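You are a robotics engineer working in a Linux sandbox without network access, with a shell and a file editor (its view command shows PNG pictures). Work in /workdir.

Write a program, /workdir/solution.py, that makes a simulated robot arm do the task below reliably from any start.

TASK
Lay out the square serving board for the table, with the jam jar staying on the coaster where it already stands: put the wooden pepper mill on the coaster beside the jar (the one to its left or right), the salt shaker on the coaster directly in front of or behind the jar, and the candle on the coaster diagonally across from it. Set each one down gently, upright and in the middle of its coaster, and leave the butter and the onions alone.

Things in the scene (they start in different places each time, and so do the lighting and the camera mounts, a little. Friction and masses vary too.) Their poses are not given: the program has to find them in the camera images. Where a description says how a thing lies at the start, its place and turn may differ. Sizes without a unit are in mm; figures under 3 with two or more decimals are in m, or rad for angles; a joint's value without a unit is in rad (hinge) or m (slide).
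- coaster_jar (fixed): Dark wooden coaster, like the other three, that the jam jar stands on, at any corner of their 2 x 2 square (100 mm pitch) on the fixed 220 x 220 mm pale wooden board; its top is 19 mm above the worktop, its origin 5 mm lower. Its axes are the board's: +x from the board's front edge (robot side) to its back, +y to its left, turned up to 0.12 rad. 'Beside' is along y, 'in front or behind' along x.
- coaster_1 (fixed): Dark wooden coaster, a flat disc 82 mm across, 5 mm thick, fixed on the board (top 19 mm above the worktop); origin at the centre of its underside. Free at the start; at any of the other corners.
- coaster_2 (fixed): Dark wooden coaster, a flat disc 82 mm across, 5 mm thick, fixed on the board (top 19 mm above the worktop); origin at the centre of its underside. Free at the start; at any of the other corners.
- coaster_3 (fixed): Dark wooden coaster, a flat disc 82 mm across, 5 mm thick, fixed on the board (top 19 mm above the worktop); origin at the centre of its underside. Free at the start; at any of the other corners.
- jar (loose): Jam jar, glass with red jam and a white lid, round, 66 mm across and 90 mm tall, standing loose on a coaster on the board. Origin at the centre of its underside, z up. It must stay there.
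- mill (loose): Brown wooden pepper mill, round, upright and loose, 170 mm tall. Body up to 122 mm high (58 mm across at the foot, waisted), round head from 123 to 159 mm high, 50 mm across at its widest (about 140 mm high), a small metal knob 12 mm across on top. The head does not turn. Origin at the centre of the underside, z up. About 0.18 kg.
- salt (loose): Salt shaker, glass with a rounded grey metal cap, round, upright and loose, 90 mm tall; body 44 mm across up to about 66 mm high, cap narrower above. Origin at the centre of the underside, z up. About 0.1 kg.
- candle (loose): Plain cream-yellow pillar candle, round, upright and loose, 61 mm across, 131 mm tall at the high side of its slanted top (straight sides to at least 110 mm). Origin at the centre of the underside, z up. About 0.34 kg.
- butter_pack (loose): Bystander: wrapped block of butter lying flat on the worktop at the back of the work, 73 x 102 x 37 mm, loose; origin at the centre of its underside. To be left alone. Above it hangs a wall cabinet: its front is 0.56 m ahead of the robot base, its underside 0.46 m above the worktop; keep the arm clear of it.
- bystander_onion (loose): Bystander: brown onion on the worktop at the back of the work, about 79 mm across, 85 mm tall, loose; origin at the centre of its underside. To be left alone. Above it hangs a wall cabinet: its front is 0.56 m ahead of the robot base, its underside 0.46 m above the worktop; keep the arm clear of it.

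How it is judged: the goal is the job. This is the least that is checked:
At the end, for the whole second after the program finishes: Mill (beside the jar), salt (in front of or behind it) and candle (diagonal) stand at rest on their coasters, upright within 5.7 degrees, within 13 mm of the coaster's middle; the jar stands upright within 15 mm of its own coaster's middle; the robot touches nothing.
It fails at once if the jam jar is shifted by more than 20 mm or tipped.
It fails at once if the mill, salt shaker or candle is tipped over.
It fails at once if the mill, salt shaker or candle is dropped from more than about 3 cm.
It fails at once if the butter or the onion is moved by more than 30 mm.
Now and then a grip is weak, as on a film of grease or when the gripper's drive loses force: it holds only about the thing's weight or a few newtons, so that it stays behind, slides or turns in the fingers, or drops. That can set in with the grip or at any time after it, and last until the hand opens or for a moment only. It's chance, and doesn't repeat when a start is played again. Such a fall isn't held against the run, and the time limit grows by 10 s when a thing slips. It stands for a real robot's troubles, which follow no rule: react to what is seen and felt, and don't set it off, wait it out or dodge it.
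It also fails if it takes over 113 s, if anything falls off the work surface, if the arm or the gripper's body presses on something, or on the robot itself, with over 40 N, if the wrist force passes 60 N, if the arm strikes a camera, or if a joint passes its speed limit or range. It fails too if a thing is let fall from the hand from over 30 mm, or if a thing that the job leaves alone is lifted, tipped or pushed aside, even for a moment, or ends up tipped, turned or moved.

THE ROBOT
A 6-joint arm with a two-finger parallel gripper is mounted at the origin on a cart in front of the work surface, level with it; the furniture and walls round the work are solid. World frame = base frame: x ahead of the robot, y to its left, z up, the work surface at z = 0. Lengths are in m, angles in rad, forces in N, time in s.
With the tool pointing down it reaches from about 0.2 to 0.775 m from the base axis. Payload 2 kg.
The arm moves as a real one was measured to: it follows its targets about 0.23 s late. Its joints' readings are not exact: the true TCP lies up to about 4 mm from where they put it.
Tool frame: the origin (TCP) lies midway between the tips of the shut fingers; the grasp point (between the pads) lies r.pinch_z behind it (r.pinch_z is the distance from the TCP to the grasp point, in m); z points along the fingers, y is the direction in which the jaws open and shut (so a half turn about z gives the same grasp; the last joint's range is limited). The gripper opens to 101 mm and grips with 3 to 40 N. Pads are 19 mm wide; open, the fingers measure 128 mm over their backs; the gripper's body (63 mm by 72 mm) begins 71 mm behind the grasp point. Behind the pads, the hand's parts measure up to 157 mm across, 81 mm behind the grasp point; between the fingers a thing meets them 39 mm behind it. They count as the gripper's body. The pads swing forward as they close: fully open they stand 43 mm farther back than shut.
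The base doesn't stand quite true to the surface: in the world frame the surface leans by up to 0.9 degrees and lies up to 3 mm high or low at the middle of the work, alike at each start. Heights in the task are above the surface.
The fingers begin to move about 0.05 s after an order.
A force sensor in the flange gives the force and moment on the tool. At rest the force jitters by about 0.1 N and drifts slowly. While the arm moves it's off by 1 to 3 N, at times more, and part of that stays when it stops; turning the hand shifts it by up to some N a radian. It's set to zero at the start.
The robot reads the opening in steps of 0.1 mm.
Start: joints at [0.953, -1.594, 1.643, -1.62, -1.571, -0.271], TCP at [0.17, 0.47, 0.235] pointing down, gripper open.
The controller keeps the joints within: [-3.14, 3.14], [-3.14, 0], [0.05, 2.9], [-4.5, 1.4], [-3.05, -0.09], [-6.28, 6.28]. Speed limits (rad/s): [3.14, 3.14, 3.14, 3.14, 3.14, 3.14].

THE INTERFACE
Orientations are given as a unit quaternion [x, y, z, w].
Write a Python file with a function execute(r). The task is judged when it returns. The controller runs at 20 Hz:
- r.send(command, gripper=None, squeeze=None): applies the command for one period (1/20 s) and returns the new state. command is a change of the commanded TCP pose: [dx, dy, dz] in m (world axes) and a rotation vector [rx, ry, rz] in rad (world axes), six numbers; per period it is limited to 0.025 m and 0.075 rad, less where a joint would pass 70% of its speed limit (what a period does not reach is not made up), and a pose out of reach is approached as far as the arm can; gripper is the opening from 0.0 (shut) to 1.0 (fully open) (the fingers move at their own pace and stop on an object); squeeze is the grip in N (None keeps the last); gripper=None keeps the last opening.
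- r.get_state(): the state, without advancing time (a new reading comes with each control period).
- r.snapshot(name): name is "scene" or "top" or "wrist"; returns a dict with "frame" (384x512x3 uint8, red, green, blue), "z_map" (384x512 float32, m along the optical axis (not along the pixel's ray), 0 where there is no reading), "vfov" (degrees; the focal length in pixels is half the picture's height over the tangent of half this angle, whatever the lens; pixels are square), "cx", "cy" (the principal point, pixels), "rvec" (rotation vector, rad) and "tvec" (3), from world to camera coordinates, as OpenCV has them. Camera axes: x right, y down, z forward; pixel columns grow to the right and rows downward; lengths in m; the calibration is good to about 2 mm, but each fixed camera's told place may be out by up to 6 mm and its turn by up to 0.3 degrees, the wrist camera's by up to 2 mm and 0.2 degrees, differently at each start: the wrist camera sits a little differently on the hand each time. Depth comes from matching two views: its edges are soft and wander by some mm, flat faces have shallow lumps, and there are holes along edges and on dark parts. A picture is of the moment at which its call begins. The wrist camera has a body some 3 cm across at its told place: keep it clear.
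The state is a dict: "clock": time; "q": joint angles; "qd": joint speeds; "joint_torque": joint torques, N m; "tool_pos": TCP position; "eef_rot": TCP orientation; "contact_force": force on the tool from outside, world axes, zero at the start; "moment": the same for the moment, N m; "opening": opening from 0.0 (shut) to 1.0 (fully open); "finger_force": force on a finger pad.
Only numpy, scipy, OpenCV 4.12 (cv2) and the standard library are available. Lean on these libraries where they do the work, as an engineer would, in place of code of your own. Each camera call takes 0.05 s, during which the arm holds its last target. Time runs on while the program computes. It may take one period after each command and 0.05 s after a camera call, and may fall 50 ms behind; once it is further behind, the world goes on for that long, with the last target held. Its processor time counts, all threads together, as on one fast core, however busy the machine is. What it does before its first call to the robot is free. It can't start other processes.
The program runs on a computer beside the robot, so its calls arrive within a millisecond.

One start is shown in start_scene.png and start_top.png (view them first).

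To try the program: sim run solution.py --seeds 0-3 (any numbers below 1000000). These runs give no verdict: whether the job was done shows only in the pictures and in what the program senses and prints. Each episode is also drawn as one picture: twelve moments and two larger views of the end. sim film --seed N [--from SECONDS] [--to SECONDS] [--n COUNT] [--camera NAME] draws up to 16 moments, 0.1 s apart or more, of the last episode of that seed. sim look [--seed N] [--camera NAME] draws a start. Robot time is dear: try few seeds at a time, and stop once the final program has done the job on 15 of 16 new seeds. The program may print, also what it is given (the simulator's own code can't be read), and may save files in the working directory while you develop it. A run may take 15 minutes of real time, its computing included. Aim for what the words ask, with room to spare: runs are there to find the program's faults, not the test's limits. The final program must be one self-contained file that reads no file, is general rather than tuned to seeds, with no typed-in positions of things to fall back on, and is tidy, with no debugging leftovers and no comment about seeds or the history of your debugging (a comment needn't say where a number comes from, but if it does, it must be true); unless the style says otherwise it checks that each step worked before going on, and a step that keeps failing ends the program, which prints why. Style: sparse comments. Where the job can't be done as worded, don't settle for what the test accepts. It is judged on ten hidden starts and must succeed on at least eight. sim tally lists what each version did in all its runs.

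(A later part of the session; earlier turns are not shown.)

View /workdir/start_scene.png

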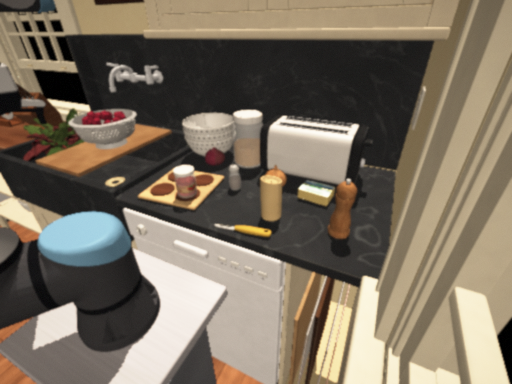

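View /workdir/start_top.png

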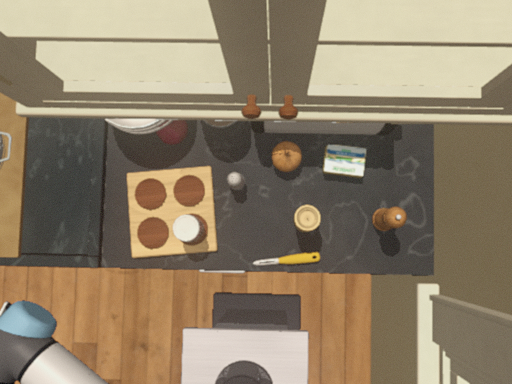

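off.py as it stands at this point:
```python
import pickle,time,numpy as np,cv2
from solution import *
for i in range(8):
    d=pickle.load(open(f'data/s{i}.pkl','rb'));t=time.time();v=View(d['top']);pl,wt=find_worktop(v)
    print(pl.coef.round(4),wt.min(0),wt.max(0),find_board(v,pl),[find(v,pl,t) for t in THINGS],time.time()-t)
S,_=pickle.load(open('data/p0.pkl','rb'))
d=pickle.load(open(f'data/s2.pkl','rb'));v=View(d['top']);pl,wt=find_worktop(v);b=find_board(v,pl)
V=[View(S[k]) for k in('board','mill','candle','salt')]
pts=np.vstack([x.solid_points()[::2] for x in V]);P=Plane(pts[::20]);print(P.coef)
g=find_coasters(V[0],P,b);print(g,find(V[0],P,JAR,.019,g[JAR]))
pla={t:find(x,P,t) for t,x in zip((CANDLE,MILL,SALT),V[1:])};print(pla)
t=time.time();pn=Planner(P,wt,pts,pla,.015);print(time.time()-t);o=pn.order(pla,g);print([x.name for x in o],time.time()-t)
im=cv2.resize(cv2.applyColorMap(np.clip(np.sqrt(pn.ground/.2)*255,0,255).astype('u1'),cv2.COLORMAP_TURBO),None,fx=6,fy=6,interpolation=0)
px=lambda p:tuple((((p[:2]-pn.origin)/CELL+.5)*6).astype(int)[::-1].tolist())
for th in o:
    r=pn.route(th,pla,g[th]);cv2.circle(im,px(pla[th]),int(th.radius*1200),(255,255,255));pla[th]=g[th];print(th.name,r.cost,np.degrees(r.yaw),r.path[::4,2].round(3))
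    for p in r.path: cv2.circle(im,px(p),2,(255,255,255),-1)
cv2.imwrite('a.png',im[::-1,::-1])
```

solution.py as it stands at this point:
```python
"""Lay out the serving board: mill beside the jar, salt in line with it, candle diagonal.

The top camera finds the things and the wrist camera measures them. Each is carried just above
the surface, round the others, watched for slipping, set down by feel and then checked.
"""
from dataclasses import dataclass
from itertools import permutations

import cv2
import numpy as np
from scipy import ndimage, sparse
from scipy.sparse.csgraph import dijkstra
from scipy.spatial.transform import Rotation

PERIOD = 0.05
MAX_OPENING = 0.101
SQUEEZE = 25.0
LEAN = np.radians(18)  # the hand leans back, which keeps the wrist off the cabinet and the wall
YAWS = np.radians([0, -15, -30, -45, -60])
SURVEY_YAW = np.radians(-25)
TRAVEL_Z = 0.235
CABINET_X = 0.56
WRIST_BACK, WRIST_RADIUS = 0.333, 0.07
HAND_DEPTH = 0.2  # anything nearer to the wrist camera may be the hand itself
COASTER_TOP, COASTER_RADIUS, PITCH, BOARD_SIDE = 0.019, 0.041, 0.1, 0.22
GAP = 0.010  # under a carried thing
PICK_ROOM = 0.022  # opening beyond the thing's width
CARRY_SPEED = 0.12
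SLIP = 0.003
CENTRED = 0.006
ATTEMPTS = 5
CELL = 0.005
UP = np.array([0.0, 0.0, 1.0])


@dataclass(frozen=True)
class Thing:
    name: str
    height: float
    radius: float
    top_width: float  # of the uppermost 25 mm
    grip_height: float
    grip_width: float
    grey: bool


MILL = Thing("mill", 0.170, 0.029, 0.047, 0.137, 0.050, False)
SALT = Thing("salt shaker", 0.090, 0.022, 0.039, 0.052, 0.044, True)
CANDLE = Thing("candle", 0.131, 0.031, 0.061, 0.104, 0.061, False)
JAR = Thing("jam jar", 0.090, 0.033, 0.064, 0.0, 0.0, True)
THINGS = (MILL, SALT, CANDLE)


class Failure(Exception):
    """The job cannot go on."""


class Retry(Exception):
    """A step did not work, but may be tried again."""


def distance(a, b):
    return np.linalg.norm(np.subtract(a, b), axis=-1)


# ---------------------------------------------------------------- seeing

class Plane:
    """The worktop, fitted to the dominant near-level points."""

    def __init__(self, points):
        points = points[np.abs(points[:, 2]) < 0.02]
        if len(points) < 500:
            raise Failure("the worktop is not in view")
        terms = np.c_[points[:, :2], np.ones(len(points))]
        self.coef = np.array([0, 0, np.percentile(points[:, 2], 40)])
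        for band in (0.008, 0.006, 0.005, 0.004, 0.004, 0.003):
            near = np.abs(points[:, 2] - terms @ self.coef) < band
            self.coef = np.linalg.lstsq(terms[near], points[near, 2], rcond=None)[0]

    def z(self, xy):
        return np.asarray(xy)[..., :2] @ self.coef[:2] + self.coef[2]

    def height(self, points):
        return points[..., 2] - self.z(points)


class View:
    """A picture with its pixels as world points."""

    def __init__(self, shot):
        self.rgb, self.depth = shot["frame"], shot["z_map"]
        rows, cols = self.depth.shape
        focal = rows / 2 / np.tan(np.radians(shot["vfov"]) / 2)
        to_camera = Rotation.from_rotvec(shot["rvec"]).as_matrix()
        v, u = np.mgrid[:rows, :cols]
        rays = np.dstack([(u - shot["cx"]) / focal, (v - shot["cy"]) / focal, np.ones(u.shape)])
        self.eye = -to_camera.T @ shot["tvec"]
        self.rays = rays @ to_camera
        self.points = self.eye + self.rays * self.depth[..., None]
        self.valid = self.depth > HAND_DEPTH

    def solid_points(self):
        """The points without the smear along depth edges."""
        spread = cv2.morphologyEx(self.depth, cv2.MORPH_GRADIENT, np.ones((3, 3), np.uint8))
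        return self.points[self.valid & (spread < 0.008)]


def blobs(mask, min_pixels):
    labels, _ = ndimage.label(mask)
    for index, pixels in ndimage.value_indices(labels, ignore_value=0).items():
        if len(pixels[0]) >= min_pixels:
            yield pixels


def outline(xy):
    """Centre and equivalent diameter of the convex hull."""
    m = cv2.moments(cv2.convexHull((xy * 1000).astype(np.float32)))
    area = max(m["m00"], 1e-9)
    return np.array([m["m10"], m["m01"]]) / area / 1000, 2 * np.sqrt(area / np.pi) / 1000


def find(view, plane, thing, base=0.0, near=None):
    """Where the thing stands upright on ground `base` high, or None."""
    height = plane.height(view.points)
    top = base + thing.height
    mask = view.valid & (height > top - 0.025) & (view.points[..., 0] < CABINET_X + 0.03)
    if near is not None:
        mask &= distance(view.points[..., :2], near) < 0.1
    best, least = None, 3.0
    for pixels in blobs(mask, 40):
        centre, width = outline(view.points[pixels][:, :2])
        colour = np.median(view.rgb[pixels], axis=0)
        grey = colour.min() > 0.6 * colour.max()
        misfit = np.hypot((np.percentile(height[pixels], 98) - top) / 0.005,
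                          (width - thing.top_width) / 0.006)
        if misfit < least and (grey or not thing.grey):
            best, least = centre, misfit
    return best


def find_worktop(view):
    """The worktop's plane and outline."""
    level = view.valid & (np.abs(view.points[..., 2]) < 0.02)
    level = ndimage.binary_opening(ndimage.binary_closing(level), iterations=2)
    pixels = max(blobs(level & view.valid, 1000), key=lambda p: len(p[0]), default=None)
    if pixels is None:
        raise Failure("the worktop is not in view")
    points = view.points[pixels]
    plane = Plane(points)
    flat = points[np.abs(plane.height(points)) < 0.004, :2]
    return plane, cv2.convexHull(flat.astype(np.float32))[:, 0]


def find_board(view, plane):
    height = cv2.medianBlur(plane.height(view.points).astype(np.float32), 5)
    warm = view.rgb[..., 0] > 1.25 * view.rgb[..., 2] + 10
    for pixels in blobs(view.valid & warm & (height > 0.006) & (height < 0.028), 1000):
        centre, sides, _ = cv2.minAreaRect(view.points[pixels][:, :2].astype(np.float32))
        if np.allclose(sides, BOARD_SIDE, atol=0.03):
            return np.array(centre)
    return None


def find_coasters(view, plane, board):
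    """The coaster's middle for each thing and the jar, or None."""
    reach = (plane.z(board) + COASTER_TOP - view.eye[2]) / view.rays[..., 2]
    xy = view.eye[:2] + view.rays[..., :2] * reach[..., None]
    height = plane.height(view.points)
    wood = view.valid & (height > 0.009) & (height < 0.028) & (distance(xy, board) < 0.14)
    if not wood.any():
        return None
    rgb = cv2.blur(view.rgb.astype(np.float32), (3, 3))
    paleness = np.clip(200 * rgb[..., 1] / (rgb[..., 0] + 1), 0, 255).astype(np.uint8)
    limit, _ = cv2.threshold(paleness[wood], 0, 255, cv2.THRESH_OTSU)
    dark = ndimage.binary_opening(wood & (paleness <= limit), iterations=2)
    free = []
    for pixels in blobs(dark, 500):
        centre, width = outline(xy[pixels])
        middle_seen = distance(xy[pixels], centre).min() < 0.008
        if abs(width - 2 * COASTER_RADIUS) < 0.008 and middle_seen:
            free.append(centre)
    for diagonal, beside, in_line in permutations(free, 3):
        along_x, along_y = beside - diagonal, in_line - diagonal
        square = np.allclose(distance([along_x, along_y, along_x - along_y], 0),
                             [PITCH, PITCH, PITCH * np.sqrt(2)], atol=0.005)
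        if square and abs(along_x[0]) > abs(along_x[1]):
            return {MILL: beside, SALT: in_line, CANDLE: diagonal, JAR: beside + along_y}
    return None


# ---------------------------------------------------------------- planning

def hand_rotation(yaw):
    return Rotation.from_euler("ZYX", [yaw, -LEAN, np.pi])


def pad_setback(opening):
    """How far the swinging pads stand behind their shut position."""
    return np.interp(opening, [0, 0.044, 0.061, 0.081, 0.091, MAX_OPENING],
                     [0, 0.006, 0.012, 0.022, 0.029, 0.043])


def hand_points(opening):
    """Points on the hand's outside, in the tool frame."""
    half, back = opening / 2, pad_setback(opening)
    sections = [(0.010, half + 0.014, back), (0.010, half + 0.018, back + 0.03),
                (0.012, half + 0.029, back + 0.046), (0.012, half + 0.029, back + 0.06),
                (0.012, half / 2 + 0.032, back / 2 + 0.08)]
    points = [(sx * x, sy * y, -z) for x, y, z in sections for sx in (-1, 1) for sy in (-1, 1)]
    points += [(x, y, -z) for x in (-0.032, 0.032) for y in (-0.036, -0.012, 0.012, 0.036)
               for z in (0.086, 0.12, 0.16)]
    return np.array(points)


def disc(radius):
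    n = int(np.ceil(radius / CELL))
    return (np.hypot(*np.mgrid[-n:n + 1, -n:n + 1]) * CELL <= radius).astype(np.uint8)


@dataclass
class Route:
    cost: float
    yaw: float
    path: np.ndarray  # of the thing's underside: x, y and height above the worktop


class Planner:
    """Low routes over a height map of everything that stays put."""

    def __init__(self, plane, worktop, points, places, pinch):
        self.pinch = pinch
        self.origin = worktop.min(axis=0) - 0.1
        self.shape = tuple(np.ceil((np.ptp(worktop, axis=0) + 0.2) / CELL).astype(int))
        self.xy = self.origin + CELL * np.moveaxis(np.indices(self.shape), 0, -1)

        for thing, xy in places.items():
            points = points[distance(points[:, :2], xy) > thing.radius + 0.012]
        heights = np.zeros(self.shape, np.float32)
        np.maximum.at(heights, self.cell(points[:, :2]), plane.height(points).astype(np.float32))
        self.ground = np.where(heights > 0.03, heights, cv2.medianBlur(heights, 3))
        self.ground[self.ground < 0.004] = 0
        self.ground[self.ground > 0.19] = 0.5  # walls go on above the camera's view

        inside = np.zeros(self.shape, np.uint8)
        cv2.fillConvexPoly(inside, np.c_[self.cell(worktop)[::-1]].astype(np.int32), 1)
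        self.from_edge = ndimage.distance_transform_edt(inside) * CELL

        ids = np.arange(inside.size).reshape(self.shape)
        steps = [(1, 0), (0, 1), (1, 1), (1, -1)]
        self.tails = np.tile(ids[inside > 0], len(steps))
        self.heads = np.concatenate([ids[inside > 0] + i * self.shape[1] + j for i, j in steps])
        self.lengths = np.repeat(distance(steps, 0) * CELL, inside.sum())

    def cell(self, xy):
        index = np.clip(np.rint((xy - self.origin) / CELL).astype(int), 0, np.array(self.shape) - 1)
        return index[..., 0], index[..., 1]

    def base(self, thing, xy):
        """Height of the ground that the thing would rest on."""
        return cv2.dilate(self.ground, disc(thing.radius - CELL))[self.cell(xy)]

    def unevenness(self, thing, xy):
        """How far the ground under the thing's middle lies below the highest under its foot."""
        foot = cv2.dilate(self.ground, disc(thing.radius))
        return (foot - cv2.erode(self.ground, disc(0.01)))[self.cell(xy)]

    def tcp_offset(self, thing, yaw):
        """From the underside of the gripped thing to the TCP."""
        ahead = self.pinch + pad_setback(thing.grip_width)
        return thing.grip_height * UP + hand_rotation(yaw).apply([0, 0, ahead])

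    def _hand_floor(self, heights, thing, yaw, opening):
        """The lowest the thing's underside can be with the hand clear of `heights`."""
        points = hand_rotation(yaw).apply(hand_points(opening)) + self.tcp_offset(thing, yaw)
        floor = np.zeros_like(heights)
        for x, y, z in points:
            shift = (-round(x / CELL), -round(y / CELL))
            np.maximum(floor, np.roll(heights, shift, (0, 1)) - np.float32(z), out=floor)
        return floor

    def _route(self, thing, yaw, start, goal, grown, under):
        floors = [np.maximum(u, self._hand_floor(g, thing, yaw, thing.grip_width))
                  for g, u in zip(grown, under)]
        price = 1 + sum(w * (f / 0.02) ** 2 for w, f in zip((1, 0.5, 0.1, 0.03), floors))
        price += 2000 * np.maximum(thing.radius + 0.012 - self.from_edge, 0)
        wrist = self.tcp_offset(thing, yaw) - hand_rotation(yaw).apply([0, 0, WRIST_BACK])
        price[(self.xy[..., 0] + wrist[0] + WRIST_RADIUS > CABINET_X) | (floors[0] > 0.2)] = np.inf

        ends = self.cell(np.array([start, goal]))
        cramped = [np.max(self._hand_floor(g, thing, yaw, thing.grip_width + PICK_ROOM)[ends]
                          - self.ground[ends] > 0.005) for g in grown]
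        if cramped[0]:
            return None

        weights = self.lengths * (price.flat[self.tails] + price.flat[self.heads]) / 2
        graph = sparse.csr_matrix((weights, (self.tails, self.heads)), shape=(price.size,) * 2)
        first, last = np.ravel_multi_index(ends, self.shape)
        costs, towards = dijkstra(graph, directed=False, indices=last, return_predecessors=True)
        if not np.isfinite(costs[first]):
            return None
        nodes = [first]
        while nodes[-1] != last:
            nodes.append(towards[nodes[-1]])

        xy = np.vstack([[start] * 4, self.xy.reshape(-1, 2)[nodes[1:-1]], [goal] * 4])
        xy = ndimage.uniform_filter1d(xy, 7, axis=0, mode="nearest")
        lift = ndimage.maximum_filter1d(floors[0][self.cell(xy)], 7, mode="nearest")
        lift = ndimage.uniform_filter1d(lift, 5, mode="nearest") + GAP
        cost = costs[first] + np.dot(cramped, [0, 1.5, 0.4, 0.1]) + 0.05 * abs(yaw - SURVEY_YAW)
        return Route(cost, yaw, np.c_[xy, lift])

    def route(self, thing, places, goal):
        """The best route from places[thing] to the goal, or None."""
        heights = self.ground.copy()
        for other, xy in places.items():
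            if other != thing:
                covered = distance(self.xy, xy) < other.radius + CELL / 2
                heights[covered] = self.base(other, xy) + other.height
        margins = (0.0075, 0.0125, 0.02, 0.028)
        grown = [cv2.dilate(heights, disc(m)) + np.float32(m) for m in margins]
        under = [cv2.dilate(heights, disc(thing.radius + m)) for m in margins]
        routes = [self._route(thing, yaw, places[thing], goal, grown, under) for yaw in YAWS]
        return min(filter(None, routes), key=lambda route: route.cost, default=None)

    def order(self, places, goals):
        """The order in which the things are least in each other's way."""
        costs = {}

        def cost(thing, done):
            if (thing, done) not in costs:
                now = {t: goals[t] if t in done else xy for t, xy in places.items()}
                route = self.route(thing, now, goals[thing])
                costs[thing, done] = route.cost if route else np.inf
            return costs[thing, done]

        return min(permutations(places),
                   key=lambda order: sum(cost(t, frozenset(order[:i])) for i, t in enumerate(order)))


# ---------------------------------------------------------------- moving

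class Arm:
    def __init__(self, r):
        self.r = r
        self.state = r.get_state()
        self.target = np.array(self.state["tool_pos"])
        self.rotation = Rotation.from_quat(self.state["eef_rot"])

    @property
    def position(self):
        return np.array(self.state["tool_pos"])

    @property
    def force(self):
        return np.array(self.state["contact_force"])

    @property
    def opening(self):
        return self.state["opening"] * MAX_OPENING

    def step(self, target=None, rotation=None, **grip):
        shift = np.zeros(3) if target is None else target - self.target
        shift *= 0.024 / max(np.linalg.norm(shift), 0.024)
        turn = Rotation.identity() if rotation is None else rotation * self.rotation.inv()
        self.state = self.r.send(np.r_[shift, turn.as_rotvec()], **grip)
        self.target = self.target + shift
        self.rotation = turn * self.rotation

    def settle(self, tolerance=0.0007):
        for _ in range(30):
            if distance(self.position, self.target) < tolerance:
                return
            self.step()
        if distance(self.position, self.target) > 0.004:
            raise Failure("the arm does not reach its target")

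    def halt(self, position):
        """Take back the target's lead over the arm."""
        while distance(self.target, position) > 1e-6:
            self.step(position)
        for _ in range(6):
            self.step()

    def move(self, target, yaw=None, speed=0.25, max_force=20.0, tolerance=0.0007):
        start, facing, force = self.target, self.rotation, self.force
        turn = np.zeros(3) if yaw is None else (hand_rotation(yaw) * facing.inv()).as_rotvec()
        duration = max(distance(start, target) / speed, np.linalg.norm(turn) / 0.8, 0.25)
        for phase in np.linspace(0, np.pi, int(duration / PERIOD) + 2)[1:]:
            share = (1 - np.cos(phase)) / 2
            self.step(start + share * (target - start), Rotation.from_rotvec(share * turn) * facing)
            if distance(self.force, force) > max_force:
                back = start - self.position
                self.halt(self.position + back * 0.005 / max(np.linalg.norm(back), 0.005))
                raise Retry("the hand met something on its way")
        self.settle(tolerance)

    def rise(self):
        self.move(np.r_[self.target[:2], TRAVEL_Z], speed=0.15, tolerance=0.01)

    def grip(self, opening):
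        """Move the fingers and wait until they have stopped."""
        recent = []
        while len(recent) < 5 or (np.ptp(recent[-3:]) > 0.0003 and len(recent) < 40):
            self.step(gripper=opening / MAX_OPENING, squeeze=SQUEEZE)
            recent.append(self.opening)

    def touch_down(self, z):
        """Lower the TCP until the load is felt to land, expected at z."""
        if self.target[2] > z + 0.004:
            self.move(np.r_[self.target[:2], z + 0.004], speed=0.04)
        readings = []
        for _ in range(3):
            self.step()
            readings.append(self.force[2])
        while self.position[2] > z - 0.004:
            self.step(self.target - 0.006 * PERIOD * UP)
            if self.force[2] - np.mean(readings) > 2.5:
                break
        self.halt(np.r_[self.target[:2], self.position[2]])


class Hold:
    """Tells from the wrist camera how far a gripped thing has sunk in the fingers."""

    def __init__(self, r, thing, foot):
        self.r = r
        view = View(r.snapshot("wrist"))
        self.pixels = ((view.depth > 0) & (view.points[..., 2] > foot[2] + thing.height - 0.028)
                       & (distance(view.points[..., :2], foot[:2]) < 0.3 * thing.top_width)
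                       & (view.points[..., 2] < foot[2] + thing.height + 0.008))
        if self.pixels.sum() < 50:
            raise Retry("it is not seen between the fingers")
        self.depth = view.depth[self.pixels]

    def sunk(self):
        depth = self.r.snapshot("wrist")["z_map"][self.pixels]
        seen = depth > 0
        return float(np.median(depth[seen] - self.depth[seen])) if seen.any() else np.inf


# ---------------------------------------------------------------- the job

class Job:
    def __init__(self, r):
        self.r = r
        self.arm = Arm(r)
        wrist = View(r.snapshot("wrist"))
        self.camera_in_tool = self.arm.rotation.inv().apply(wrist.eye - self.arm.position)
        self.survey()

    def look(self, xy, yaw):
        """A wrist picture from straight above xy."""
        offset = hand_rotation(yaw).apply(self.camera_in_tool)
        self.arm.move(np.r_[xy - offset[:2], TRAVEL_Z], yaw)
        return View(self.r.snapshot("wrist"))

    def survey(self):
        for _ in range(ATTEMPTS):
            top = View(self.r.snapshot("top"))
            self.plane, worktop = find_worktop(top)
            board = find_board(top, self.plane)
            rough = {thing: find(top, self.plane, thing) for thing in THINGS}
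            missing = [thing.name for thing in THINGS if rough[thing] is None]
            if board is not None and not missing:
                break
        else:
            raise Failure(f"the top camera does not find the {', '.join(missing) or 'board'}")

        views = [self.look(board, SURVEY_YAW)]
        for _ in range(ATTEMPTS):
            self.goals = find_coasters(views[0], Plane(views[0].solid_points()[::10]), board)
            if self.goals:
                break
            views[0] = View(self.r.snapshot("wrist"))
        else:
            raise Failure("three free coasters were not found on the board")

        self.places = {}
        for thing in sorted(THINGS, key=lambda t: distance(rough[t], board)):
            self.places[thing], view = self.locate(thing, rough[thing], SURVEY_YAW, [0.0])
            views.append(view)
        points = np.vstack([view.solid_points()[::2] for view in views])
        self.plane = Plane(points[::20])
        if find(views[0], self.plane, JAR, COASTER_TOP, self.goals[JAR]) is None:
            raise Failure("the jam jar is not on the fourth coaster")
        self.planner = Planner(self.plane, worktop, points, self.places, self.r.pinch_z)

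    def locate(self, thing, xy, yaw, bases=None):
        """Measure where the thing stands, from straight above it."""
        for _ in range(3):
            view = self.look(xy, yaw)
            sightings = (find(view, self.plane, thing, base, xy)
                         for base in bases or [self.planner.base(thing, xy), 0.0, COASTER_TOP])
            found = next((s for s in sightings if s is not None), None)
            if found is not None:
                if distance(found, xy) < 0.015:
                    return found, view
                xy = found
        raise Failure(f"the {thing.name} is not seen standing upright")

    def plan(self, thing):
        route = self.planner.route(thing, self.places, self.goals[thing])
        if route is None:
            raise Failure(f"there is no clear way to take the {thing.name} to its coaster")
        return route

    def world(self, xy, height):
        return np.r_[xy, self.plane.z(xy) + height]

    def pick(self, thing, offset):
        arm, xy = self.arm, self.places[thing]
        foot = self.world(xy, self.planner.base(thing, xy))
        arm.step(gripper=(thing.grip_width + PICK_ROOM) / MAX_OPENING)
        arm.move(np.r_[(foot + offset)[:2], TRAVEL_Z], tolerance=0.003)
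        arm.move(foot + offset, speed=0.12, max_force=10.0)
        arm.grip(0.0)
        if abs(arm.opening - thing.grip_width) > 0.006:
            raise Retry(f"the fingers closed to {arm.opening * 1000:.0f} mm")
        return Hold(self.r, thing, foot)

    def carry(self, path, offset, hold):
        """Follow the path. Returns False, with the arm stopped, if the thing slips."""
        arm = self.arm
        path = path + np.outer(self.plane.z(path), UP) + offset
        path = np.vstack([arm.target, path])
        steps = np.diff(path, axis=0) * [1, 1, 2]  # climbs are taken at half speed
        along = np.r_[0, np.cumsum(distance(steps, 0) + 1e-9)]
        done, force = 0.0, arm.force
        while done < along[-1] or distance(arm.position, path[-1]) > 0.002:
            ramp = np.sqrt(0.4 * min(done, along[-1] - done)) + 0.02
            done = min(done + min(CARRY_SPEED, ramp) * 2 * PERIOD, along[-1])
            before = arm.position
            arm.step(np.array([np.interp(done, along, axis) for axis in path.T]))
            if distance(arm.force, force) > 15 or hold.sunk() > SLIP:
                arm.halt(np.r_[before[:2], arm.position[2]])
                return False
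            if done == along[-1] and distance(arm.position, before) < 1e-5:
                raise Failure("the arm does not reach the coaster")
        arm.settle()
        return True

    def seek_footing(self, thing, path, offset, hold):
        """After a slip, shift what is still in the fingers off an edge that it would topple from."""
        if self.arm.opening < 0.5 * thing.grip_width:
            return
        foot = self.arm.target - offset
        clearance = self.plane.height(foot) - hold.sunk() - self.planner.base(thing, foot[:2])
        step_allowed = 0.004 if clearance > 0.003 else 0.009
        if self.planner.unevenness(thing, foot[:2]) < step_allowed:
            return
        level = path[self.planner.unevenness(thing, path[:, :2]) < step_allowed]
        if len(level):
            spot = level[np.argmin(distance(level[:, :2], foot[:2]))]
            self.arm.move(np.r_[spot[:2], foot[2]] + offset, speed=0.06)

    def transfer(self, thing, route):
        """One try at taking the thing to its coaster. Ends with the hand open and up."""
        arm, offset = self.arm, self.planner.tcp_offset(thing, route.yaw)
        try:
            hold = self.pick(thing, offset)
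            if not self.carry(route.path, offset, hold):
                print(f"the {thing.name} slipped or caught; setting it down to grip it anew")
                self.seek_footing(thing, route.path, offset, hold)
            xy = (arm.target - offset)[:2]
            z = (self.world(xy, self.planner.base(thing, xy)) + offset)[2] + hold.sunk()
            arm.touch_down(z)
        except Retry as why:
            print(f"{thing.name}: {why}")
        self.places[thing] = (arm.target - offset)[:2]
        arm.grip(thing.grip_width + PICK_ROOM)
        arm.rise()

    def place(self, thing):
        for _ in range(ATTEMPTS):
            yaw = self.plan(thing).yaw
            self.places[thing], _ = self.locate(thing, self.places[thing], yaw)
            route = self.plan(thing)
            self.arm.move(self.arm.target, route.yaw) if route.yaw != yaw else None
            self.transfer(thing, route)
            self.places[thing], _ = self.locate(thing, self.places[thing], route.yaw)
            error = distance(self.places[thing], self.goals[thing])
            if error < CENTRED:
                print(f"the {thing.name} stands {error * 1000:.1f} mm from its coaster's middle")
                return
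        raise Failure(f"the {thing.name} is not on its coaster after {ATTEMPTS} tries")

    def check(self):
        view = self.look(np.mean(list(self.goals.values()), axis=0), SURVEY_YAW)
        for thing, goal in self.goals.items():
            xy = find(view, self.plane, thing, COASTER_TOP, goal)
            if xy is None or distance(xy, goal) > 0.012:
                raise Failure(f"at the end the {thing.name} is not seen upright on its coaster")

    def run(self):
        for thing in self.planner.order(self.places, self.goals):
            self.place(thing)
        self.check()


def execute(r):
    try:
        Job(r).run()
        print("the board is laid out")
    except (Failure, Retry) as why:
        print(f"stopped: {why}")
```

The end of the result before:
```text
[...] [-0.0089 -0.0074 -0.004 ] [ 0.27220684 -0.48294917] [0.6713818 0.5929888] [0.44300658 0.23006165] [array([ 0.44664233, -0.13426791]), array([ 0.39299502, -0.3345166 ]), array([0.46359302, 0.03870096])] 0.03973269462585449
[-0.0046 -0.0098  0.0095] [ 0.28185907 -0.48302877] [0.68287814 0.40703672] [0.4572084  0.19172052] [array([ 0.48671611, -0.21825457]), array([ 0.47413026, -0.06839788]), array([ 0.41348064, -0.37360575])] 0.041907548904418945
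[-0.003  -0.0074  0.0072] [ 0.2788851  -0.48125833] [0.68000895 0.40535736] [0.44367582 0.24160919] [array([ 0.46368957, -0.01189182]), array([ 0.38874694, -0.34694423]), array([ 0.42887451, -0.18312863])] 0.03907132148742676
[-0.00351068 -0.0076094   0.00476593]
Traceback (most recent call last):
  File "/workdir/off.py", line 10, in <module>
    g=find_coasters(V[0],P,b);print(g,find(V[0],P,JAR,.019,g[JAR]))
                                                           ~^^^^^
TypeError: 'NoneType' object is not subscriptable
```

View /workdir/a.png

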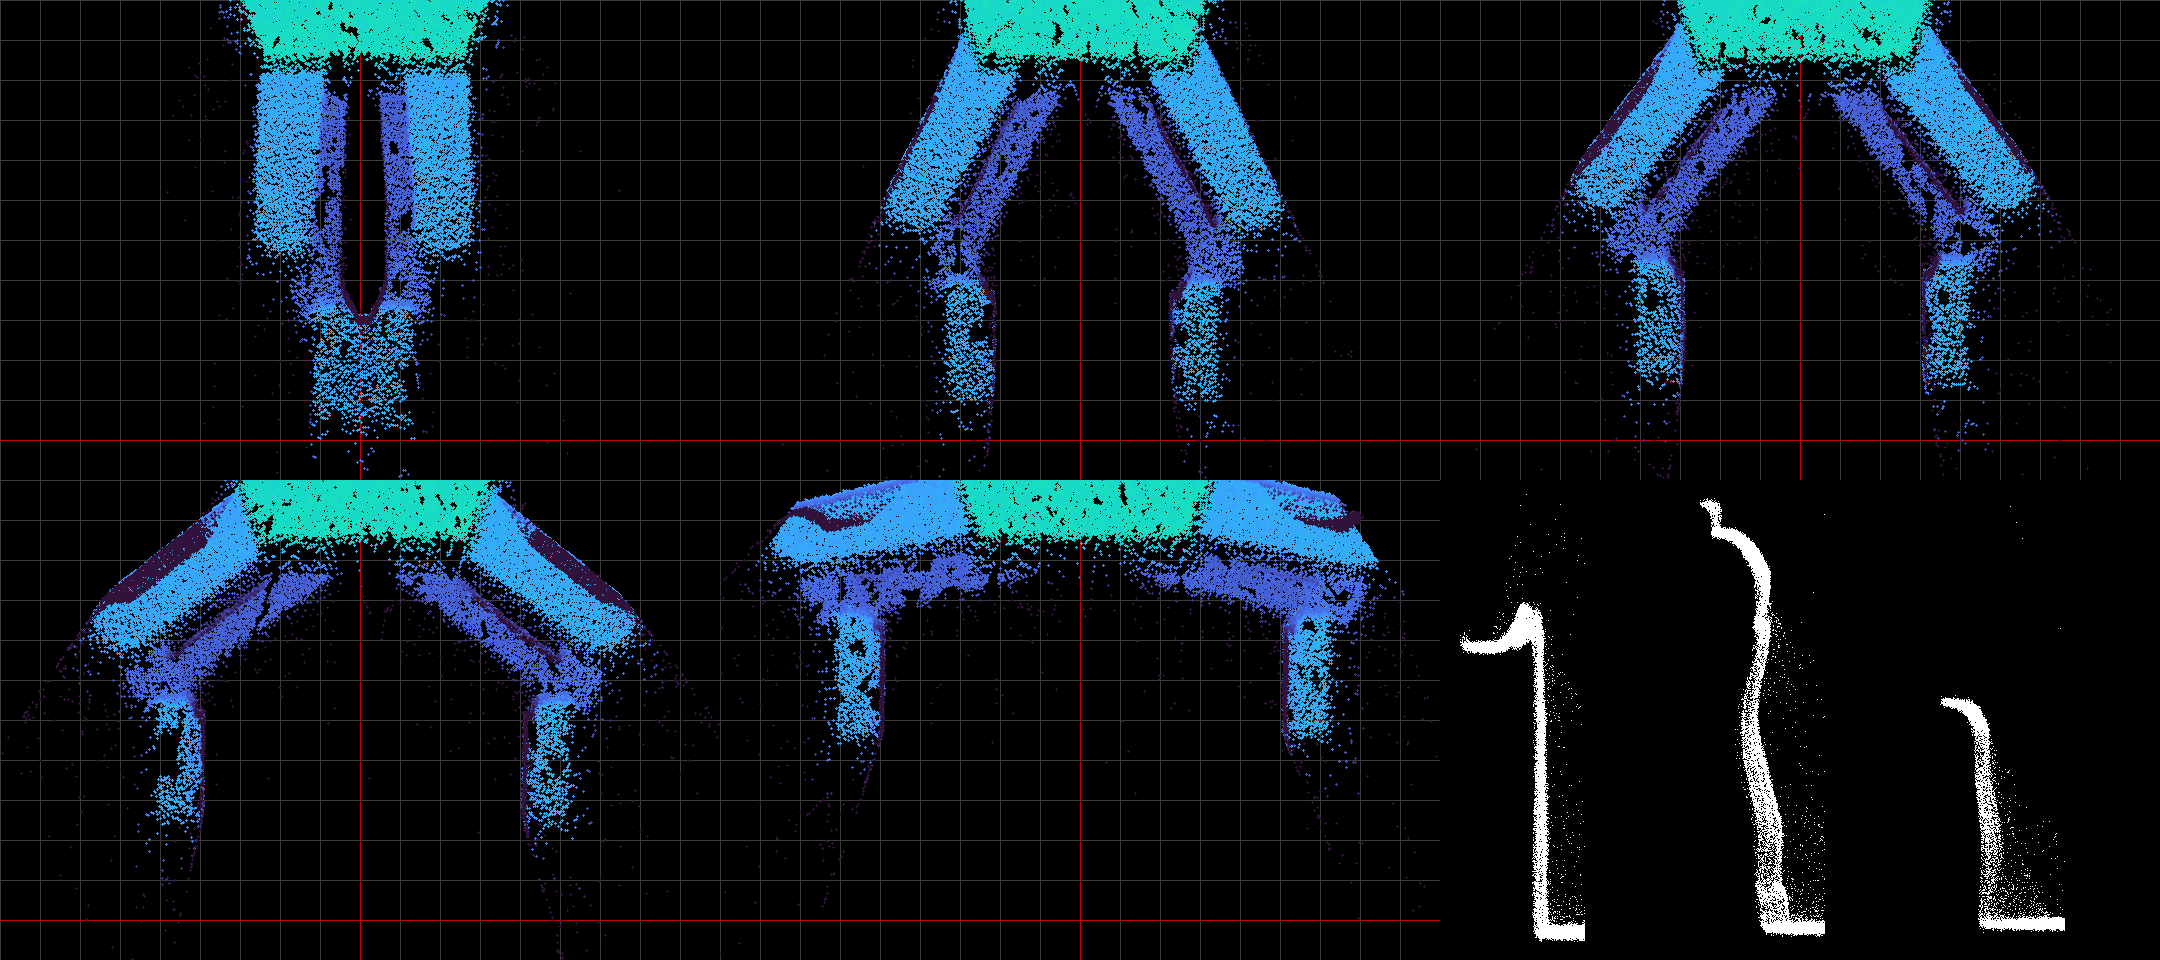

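```bash
cd /workdir; cat > o2.py <<'E'
import pickle,numpy as np,cv2
from solution import *
S,_=pickle.load(open('data/p0.pkl','rb'))
v=View(S['board']);P=Plane(v.solid_points()[::10]);print(P.coef)
h=P.height(v.points);rgb=cv2.blur(v.rgb.astype('f4'),(3,3))
pal=np.clip(200*rgb[...,1]/(rgb[...,0]+1),0,255).astype('u1')
wood=v.valid&(h>.009)&(h<.028)&(distance(v.points[...,:2],[.4485,.217])<.14);l,_=cv2.threshold(pal[wood],0,255,cv2.THRESH_OTSU);print(l)
cv2.imwrite('a.png',np.hstack([pal,(wood&(pal<=l)).astype('u1')*255,np.clip(h*10000,0,255).astype('u1')]))
print(pal[140,150:260:5],pal[195,270:380:5],h[140,150:260:5].round(4))
E
python3 o2.py
```

View /workdir/a.png

```text
[-0.00373452 -0.00407114  0.00372164]
140.0
[190 194 195 156 169 168 169 105 105 106 107 105 106 106 104 107 108 108
 106 107 112 173] [155 162 168 135 113 111 110 113 109 110 111 114 113 114 115 114 112 132
 138 137 143 186] [-0.      0.0003  0.0004  0.0011  0.0148  0.014   0.0143  0.0174  0.0185
  0.0193  0.0182  0.0172  0.0173  0.0192  0.0187  0.0192  0.0193  0.0194
  0.0165  0.0199  0.0186  0.0134]
```

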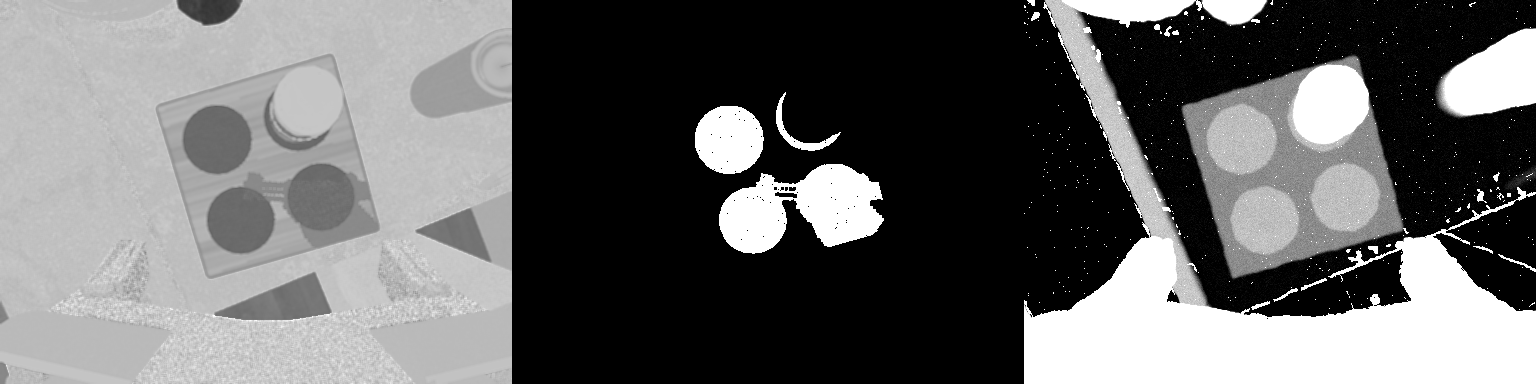

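```bash
cd /workdir; python3 - <<'E'
s=open('solution.py').read()
a=s.index('    reach = (plane.z(board)');b=s.index('    for diagonal, beside, in_line')
s=s[:a]+'''    height = plane.height(view.points)
    wood = (view.valid & (np.abs(height - 0.017) < 0.008)
            & (distance(view.points[..., :2], board) < 0.13))
    if not wood.any():
        return None
    weight = ndimage.gaussian_filter(wood.astype(float), 1.5)
    height = ndimage.gaussian_filter(height * wood, 1.5) / np.maximum(weight, 1e-6)
    step = np.mean(np.percentile(height[wood], [20, 80]))
    raised = ndimage.binary_opening((weight > 0.5) & (height > step), iterations=4)
    reach = (plane.z(board) + np.percentile(height[wood], 80) - view.eye[2]) / view.rays[..., 2]
    xy = view.eye[:2] + view.rays[..., :2] * reach[..., None]
    free = []
    for pixels in blobs(raised, 500):
        centre, width = outline(xy[pixels])
        middle_seen = distance(xy[pixels], centre).min() < 0.008
        if abs(width - 2 * COASTER_RADIUS) < 0.008 and middle_seen:
            free.append(centre)
'''+s[b:]
a=s.index('def find_worktop');b=s.index('def find_board')
s=s[:a]+'''def find_worktop(view):
    """The plane of the largest level patch near z = 0."""
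    level = view.valid & (np.abs(view.points[..., 2]) < 0.02)
    level = ndimage.binary_opening(ndimage.binary_closing(level), iterations=2)
    pixels = max(blobs(level & view.valid, 1000), key=lambda p: len(p[0]), default=None)
    if pixels is None:
        raise Failure("the worktop is not in view")
    return Plane(view.points[pixels])


'''+s[b:]
a=s.index('    def __init__(self, plane, worktop');b=s.index('        ids = np.arange')
s=s[:a]+'''    def __init__(self, plane, points, places, goals, pinch):
        self.pinch = pinch
        sites = np.array([*places.values(), *goals.values()])
        self.origin = sites.min(axis=0) - 0.22
        self.shape = tuple(np.ceil((np.ptp(sites, axis=0) + 0.44) / CELL).astype(int))
        self.xy = self.origin + CELL * np.moveaxis(np.indices(self.shape), 0, -1)

        for thing, xy in places.items():
            points = points[distance(points[:, :2], xy) > thing.radius + 0.012]
        heights = np.full(self.shape, -1, np.float32)
        np.maximum.at(heights, self.cell(points[:, :2]), plane.height(points).astype(np.float32))
        self.ground = np.where(heights > 0.03, heights, cv2.medianBlur(heights, 3))
        worktop = ndimage.binary_opening(np.abs(self.ground) < 0.004, iterations=2)
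        self.ground[self.ground < 0.004] = 0
        self.ground[self.ground > 0.19] = 0.5  # walls go on above the camera's view

        worktop[self.cell(sites)] = True
        inside = np.zeros(self.shape, np.uint8)
        cv2.fillConvexPoly(inside, cv2.convexHull(cv2.findNonZero(worktop.astype(np.uint8))), 1)
        inside[[0, -1]] = inside[:, [0, -1]] = 0
        self.from_edge = ndimage.distance_transform_edt(inside) * CELL

'''+s[b:]
s=s.replace("self.plane, worktop = find_worktop(top)","self.plane = find_worktop(top)").replace("Planner(self.plane, worktop, points, self.places, self.r.pinch_z)","Planner(self.plane, points, self.places, self.goals, self.r.pinch_z)")
s=s.replace("for index, pixels in ndimage.value_indices(labels, ignore_value=0).items()","for pixels in ndimage.value_indices(labels, ignore_value=0).values()")
s=s.replace("            self.arm.move(self.arm.target, route.yaw) if route.yaw != yaw else None\n","")
s=s.replace("def pick(self, thing, offset):","def pick(self, thing, yaw, offset):").replace("self.pick(thing, offset)","self.pick(thing, route.yaw, offset)").replace("TRAVEL_Z], tolerance=0.003)","TRAVEL_Z], yaw, tolerance=0.003)")
open('solution.py','w').write(s)
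E
sed -i 's/pl,wt=find_worktop/pl=find_worktop/; s/wt.min(0),wt.max(0),//; s/Planner(P,wt,pts,pla,.015)/Planner(P,pts,pla,g,.015)/; s/^cv2.imwrite/im[pn.from_edge==0]\/\/=2;cv2.imwrite/' off.py; OMP_NUM_THREADS=1 python3 off.py | tail -n +9
```

View /workdir/a.png

```text
[-0.00351068 -0.0076094   0.00476593]
{Thing(name='mill', height=0.17, radius=0.029, top_width=0.047, grip_height=0.137, grip_width=0.05, grey=False): array([0.50026443, 0.26153225]), Thing(name='salt shaker', height=0.09, radius=0.022, top_width=0.039, grip_height=0.052, grip_width=0.044, grey=True): array([0.38949259, 0.17441785]), Thing(name='candle', height=0.131, radius=0.031, top_width=0.061, grip_height=0.104, grip_width=0.061, grey=False): array([0.40142415, 0.27360474]), Thing(name='jam jar', height=0.09, radius=0.033, top_width=0.064, grip_height=0.0, grip_width=0.0, grey=True): array([0.48833287, 0.16234535])} [0.49185917 0.16113227]
{Thing(name='candle', height=0.131, radius=0.031, top_width=0.061, grip_height=0.104, grip_width=0.061, grey=False): array([ 0.44964328, -0.006735  ]), Thing(name='mill', height=0.17, radius=0.029, top_width=0.047, grip_height=0.137, grip_width=0.05, grey=False): array([ 0.43255369, -0.16237773]), Thing(name='salt shaker', height=0.09, radius=0.022, top_width=0.039, grip_height=0.052, grip_width=0.044, grey=True): array([ 0.36466723, -0.33193722])}
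0.04444766044616699
['salt shaker', 'candle', 'mill'] 0.616288423538208
salt shaker 0.8693861864533207 -14.999999999999998 [0.01  0.01  0.01  0.01  0.01  0.01  0.017 0.029 0.029 0.029 0.029 0.029
 0.028 0.024 0.01  0.01  0.01  0.01  0.01  0.01  0.01  0.019 0.029 0.031
 0.031 0.031 0.031]
candle 1.3507189776521187 -29.999999999999996 [0.01  0.01  0.01  0.01  0.01  0.01  0.01  0.022 0.026 0.026 0.026 0.026
 0.026 0.026 0.03  0.031 0.031 0.031 0.031 0.031 0.031 0.031 0.031 0.031]
mill 0.8555713894697003 0.0 [0.01  0.01  0.01  0.01  0.01  0.01  0.01  0.01  0.01  0.01  0.01  0.01
 0.01  0.01  0.01  0.013 0.021 0.026 0.026 0.028 0.031 0.031 0.031 0.031
 0.031]
Traceback (most recent call last):
  File "/workdir/off.py", line 18, in <module>
    im[pn.from_edge==0]//=2;cv2.imwrite('a.png',im[::-1,::-1])
    ~~^^^^^^^^^^^^^^^^^
IndexError: boolean index did not match indexed array along axis 0; size of axis is 696 but size of corresponding boolean axis is 116
```

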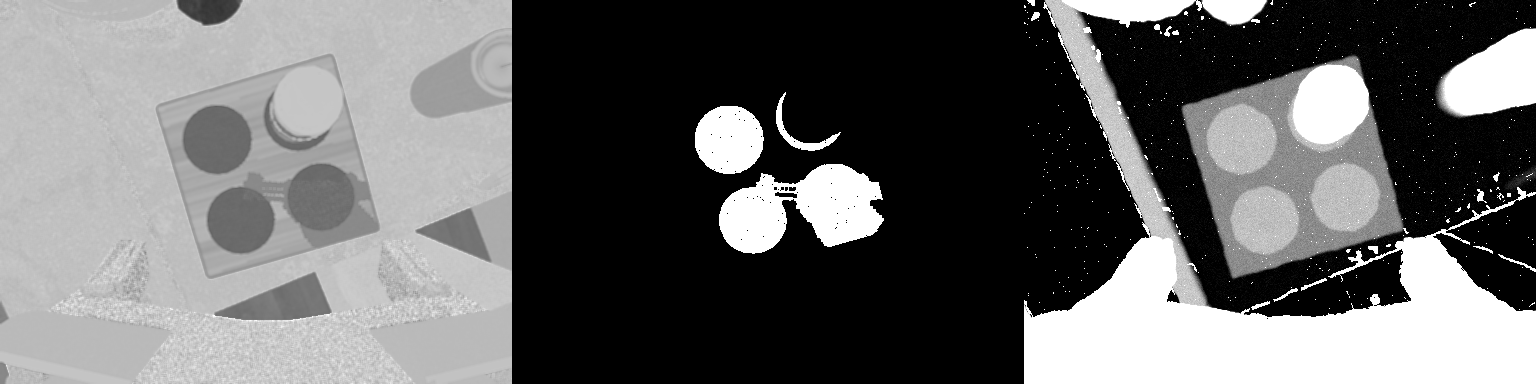

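```bash
cd /workdir; python3 - <<'E'
s=open('solution.py').read()
a=s.index('        heights = np.full(self.shape, -1');b=s.index('        worktop = ndimage.binary_opening(np.abs(self.ground)')
s=s[:a]+'''        cells, heights = np.ravel_multi_index(self.cell(points), self.shape), plane.height(points)
        cells, heights = cells[heights > -0.01], heights[heights > -0.01]
        highest = np.zeros(np.prod(self.shape))
        np.maximum.at(highest, cells, heights)
        count = np.bincount(cells, minlength=highest.size)
        mean = np.where(count, np.bincount(cells, heights, highest.size) / np.maximum(count, 1), -1)
        highest, mean = (a.reshape(self.shape).astype(np.float32) for a in (highest, mean))
        self.ground = np.where(highest > 0.03, highest, cv2.medianBlur(mean, 3))
'''+s[b:]
s=s.replace("np.rint((xy - self.origin) / CELL).astype(int), 0, np.array(self.shape) - 1)","np.rint((xy[..., :2] - self.origin) / CELL).astype(int),\n                        0, np.array(self.shape) - 1)")
open('solution.py','w').write(s)
E
sed -i 's/im\[pn.from_edge==0\]/im[np.kron(pn.from_edge==0,np.ones((6,6)))>0]/' off.py; OMP_NUM_THREADS=1 python3 off.py | tail -n +12
```

View /workdir/a.png

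```text
0.042954444885253906
['salt shaker', 'candle', 'mill'] 0.6243081092834473
salt shaker 0.8007444732615038 -14.999999999999998 [0.01  0.01  0.01  0.01  0.01  0.01  0.017 0.027 0.027 0.027 0.027 0.027
 0.026 0.019 0.01  0.01  0.01  0.01  0.01  0.01  0.01  0.018 0.027 0.029
 0.029 0.029 0.029]
candle 1.254862104349297 -29.999999999999996 [0.01  0.01  0.01  0.01  0.01  0.01  0.014 0.023 0.024 0.025 0.025 0.025
 0.025 0.026 0.029 0.029 0.029 0.029 0.029 0.029 0.029 0.029 0.029 0.029]
mill 0.8002969156947828 0.0 [0.01  0.01  0.01  0.01  0.01  0.01  0.01  0.01  0.01  0.01  0.01  0.01
 0.01  0.01  0.01  0.01  0.021 0.024 0.024 0.027 0.029 0.029 0.029 0.029]
```

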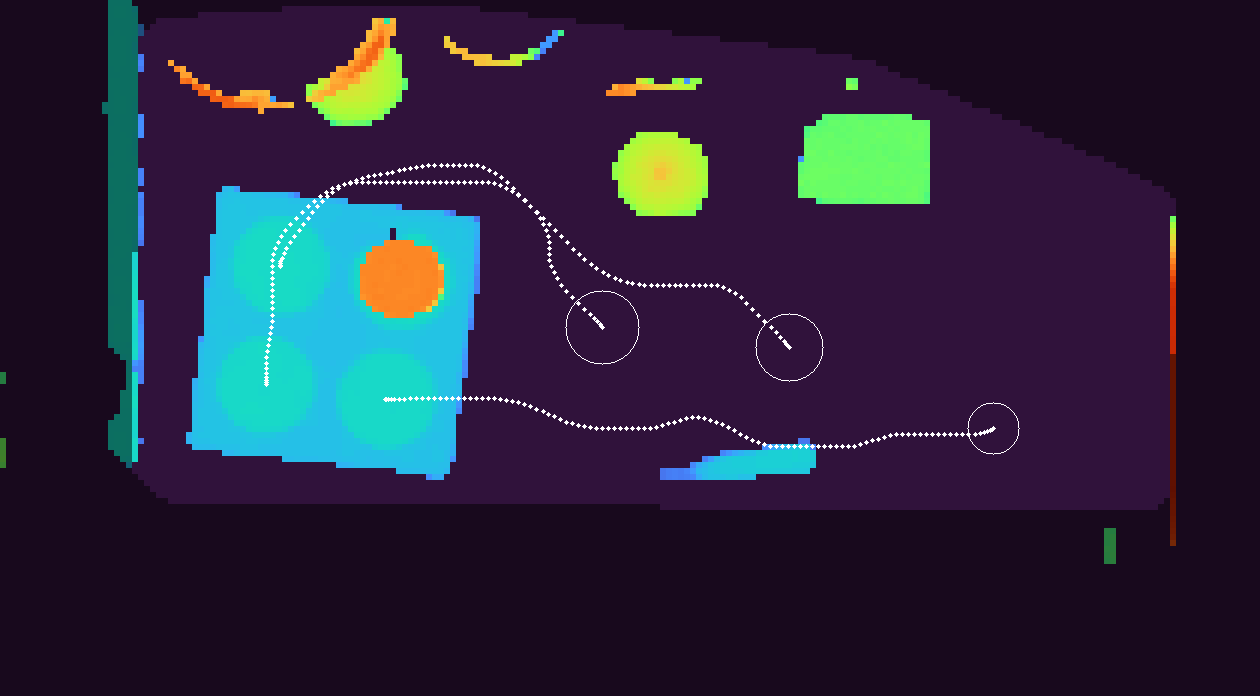

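```bash
cd /workdir; python3 - <<'E'
s=open('solution.py').read()
a=s.index('        price = 1 + sum(');b=s.index('        wrist = self.tcp_offset')
s=s[:a]+'''        landing = cv2.erode(np.where(self.ground < 0.025, self.ground, 0), disc(0.01))
        price = 1 + sum(weight * ((floor - landing) / 0.02) ** 2
                        for weight, floor in zip((4, 0.5, 0.1, 0.03), floors))
        price += 2000 * np.maximum(thing.radius + 0.012 - self.from_edge, 0)
        price += 200 * np.maximum(self.xy[..., 0] + thing.radius - CABINET_X, 0)
'''+s[b:]
open('solution.py','w').write(s)
E
OMP_NUM_THREADS=1 python3 off.py | tail -n +12
cat > dbg_tail.py <<'E'

# ---- development harness
import pickle as _pk, os as _os
_exec = execute
class _R:
    def __init__(s, r): s.r=r; s.pinch_z=r.pinch_z; s.log=[]; s.shots=[]; s.keep=True; s.weak=None
    def get_state(s): return s.r.get_state()
    def send(s,c,**k):
        if s.weak: k=s.weak(k)
        st=s.r.send(c,**k); s.log.append(st); return st
    def snapshot(s,n):
        x=s.r.snapshot(n)
        if s.keep: s.shots.append((n,s.r.get_state()['clock'],x))
        return x
def _wrap(cls,name,after):
    f=getattr(cls,name)
    def g(self,*a,**k):
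        t=_r.get_state()['clock']; n=len(_r.log); out=f(self,*a,**k); after(self,a,out,t,n); return out
    setattr(cls,name,g)
_sunk=[]
_s0=Hold.sunk
def _s(self):
    _r.keep=False; v=_s0(self); _r.keep=True; _sunk.append(round(v*1000,1)); return v
Hold.sunk=_s
def _T(): return f"[{_r.get_state()['clock']:.1f}]"
def _carry(s,a,out,t,n):
    L=_r.log[n:]
    print(_T(),'carry',out,'from',round(t,1),'maxlift',a[0][:,2].max().round(3),'sunk',(min(_sunk),max(_sunk)) if out else _sunk[-12:], 'open',[round(L[i]['opening']*101,1) for i in(0,-1)],'ff',[round(L[i]['finger_force'],1) for i in(0,-1)]); _sunk.clear()
_wrap(Job,'carry',_carry)
def _td(s,a,out,t,n):
    F=np.array([l['contact_force'][2] for l in _r.log[n:]]); print(_T(),'touch dz mm',round((s.position[2]-a[0])*1000,1),'Fz',(F[-12:]-F[0]).round(1).tolist(),_sunk); _sunk.clear()
_wrap(Arm,'touch_down',_td)
_wrap(Job,'transfer',lambda s,a,o,t,n:print(_T(),a[0].name,'from',a[1].path[0,:2].round(3),'yaw',round(np.degrees(a[1].yaw)),'cost',round(a[1].cost,2)))
def execute(r):
    global _r
    _r=_R(r)
    if 'setup' in globals(): setup(_r)
    try: _exec(_r)
    finally:
        tag=f"{abs(_r.shots[1][2]['tvec'][2]*1e5):.0f}"; print('tag',tag)
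        _pk.dump((_r.shots,_r.log),open(f'data/r{tag}.pkl','wb'))
E
cat solution.py dbg_tail.py > dbg.py; time sim run dbg.py --seeds 0-1
```

View /workdir/a.png

```text
0.03812122344970703
['mill', 'candle', 'salt shaker'] 0.6412167549133301
mill 0.7326747650660875 -29.999999999999996 [0.01  0.01  0.01  0.01  0.01  0.01  0.01  0.01  0.01  0.01  0.01  0.01
 0.015 0.025 0.029 0.029 0.029 0.029 0.029 0.029 0.029 0.029 0.029 0.029
 0.029]
candle 0.4809218983329562 -29.999999999999996 [0.01  0.01  0.01  0.01  0.017 0.026 0.029 0.029 0.029 0.029 0.029 0.029
 0.029 0.029 0.029 0.029]
salt shaker 2.664399596436177 0.0 [0.01  0.01  0.01  0.01  0.01  0.01  0.01  0.01  0.01  0.01  0.01  0.01
 0.01  0.01  0.01  0.01  0.01  0.01  0.01  0.01  0.01  0.019 0.027 0.029
 0.029 0.029 0.029]
seed 0: ran (52.53 s, 1.13 s of it while the program computed)
  peaks (forces smoothed over 0.04 s; joint_speed as a share of its limit): {'wrist_N': 7.96, 'joint_speed': 0.6}
  printed:
    [16.9] carry True from 11.4 maxlift 0.029 sunk (-0.0, 0.2) open [47.5, 47.5] ff [23.6, 24.9]
    [19.1] touch dz mm -1.1 Fz [0.5, 0.7, 0.8, 2.3, 4.9, 7.9, 8.0, 6.9, 5.3, 4.4, 3.9, 3.5] [0.1]
    [20.3] mill from [ 0.432 -0.162] yaw -30 cost 0.73
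    the mill stands 0.8 mm from its coaster's middle
    [29.2] carry True from 25.6 maxlift 0.029 sunk (0.0, 0.1) open [59.9, 59.9] ff [25.8, 27.8]
    [31.1] touch dz mm -0.2 Fz [0.3, 0.5, 0.5, 0.2, 5.7, 8.9, 10.2, 8.7, 7.3, 6.5, 6.0, 5.1] [0.1]
    [32.6] candle from [ 0.451 -0.006] yaw -30 cost 0.48
    the candle stands 0.6 mm from its coaster's middle
    [44.9] carry True from 39.6 maxlift 0.029 sunk (0.0, 0.2) open [38.0, 37.9] ff [21.9, 23.1]
    [46.8] touch dz mm 0.7 Fz [-0.0, -0.1, -0.3, -0.2, 2.6, 6.6, 7.6, 5.6, 4.3, 2.8, 2.1, 1.5] [0.1]
    [48.5] salt shaker from [ 0.365 -0.333] yaw 0 cost 2.66
    stopped: the salt shaker is not seen standing upright
    tag 132448
seed 1: ran (54.22 s, 1.27 s of it while the program computed)
  peaks (forces smoothed over 0.04 s; joint_speed as a share of its limit): {'wrist_N': 7.41, 'joint_speed': 0.46}
  printed:
    [15.2] carry True from 12.6 maxlift 0.029 sunk (-0.0, 0.2) open [47.2, 47.2] ff [23.7, 24.8]
    [17.2] touch dz mm -0.3 Fz [0.7, 1.1, 0.6, 2.6, 4.6, 7.1, 7.6, 6.3, 5.1, 4.3, 3.7, 3.4] [0.2]
    [18.5] mill from [0.475 0.028] yaw -30 cost 0.34
    the mill stands 0.7 mm from its coaster's middle
    [32.3] carry True from 25.4 maxlift 0.029 sunk (-0.0, 0.1) open [38.4, 38.3] ff [22.0, 23.1]
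    [34.1] touch dz mm 1.1 Fz [0.6, 0.6, 0.6, 0.6, 3.7, 6.5, 7.5, 5.8, 4.1, 2.9, 2.6, 1.9] [0.1]
    [35.9] salt shaker from [ 0.427 -0.386] yaw 0 cost 1.0
    the salt shaker stands 2.5 mm from its coaster's middle
    [47.8] carry True from 43.8 maxlift 0.029 sunk (0.0, 0.2) open [60.9, 60.9] ff [25.3, 28.4]
    [49.7] touch dz mm 0.3 Fz [0.5, 0.6, 0.5, 0.9, 5.3, 8.2, 8.9, 7.9, 6.9, 6.0, 4.9, 4.7] [0.1]
    [51.1] candle from [ 0.453 -0.155] yaw -30 cost 0.53
    the candle stands 2.1 mm from its coaster's middle
    the board is laid out
    tag 133137
seed 0 drawn, picture: /workdir/pics/film_11_0.png
seed 1 drawn, picture: /workdir/pics/film_11_1.png
2 run

real	1m25.897s
user	0m0.029s
sys	0m0.000s
```

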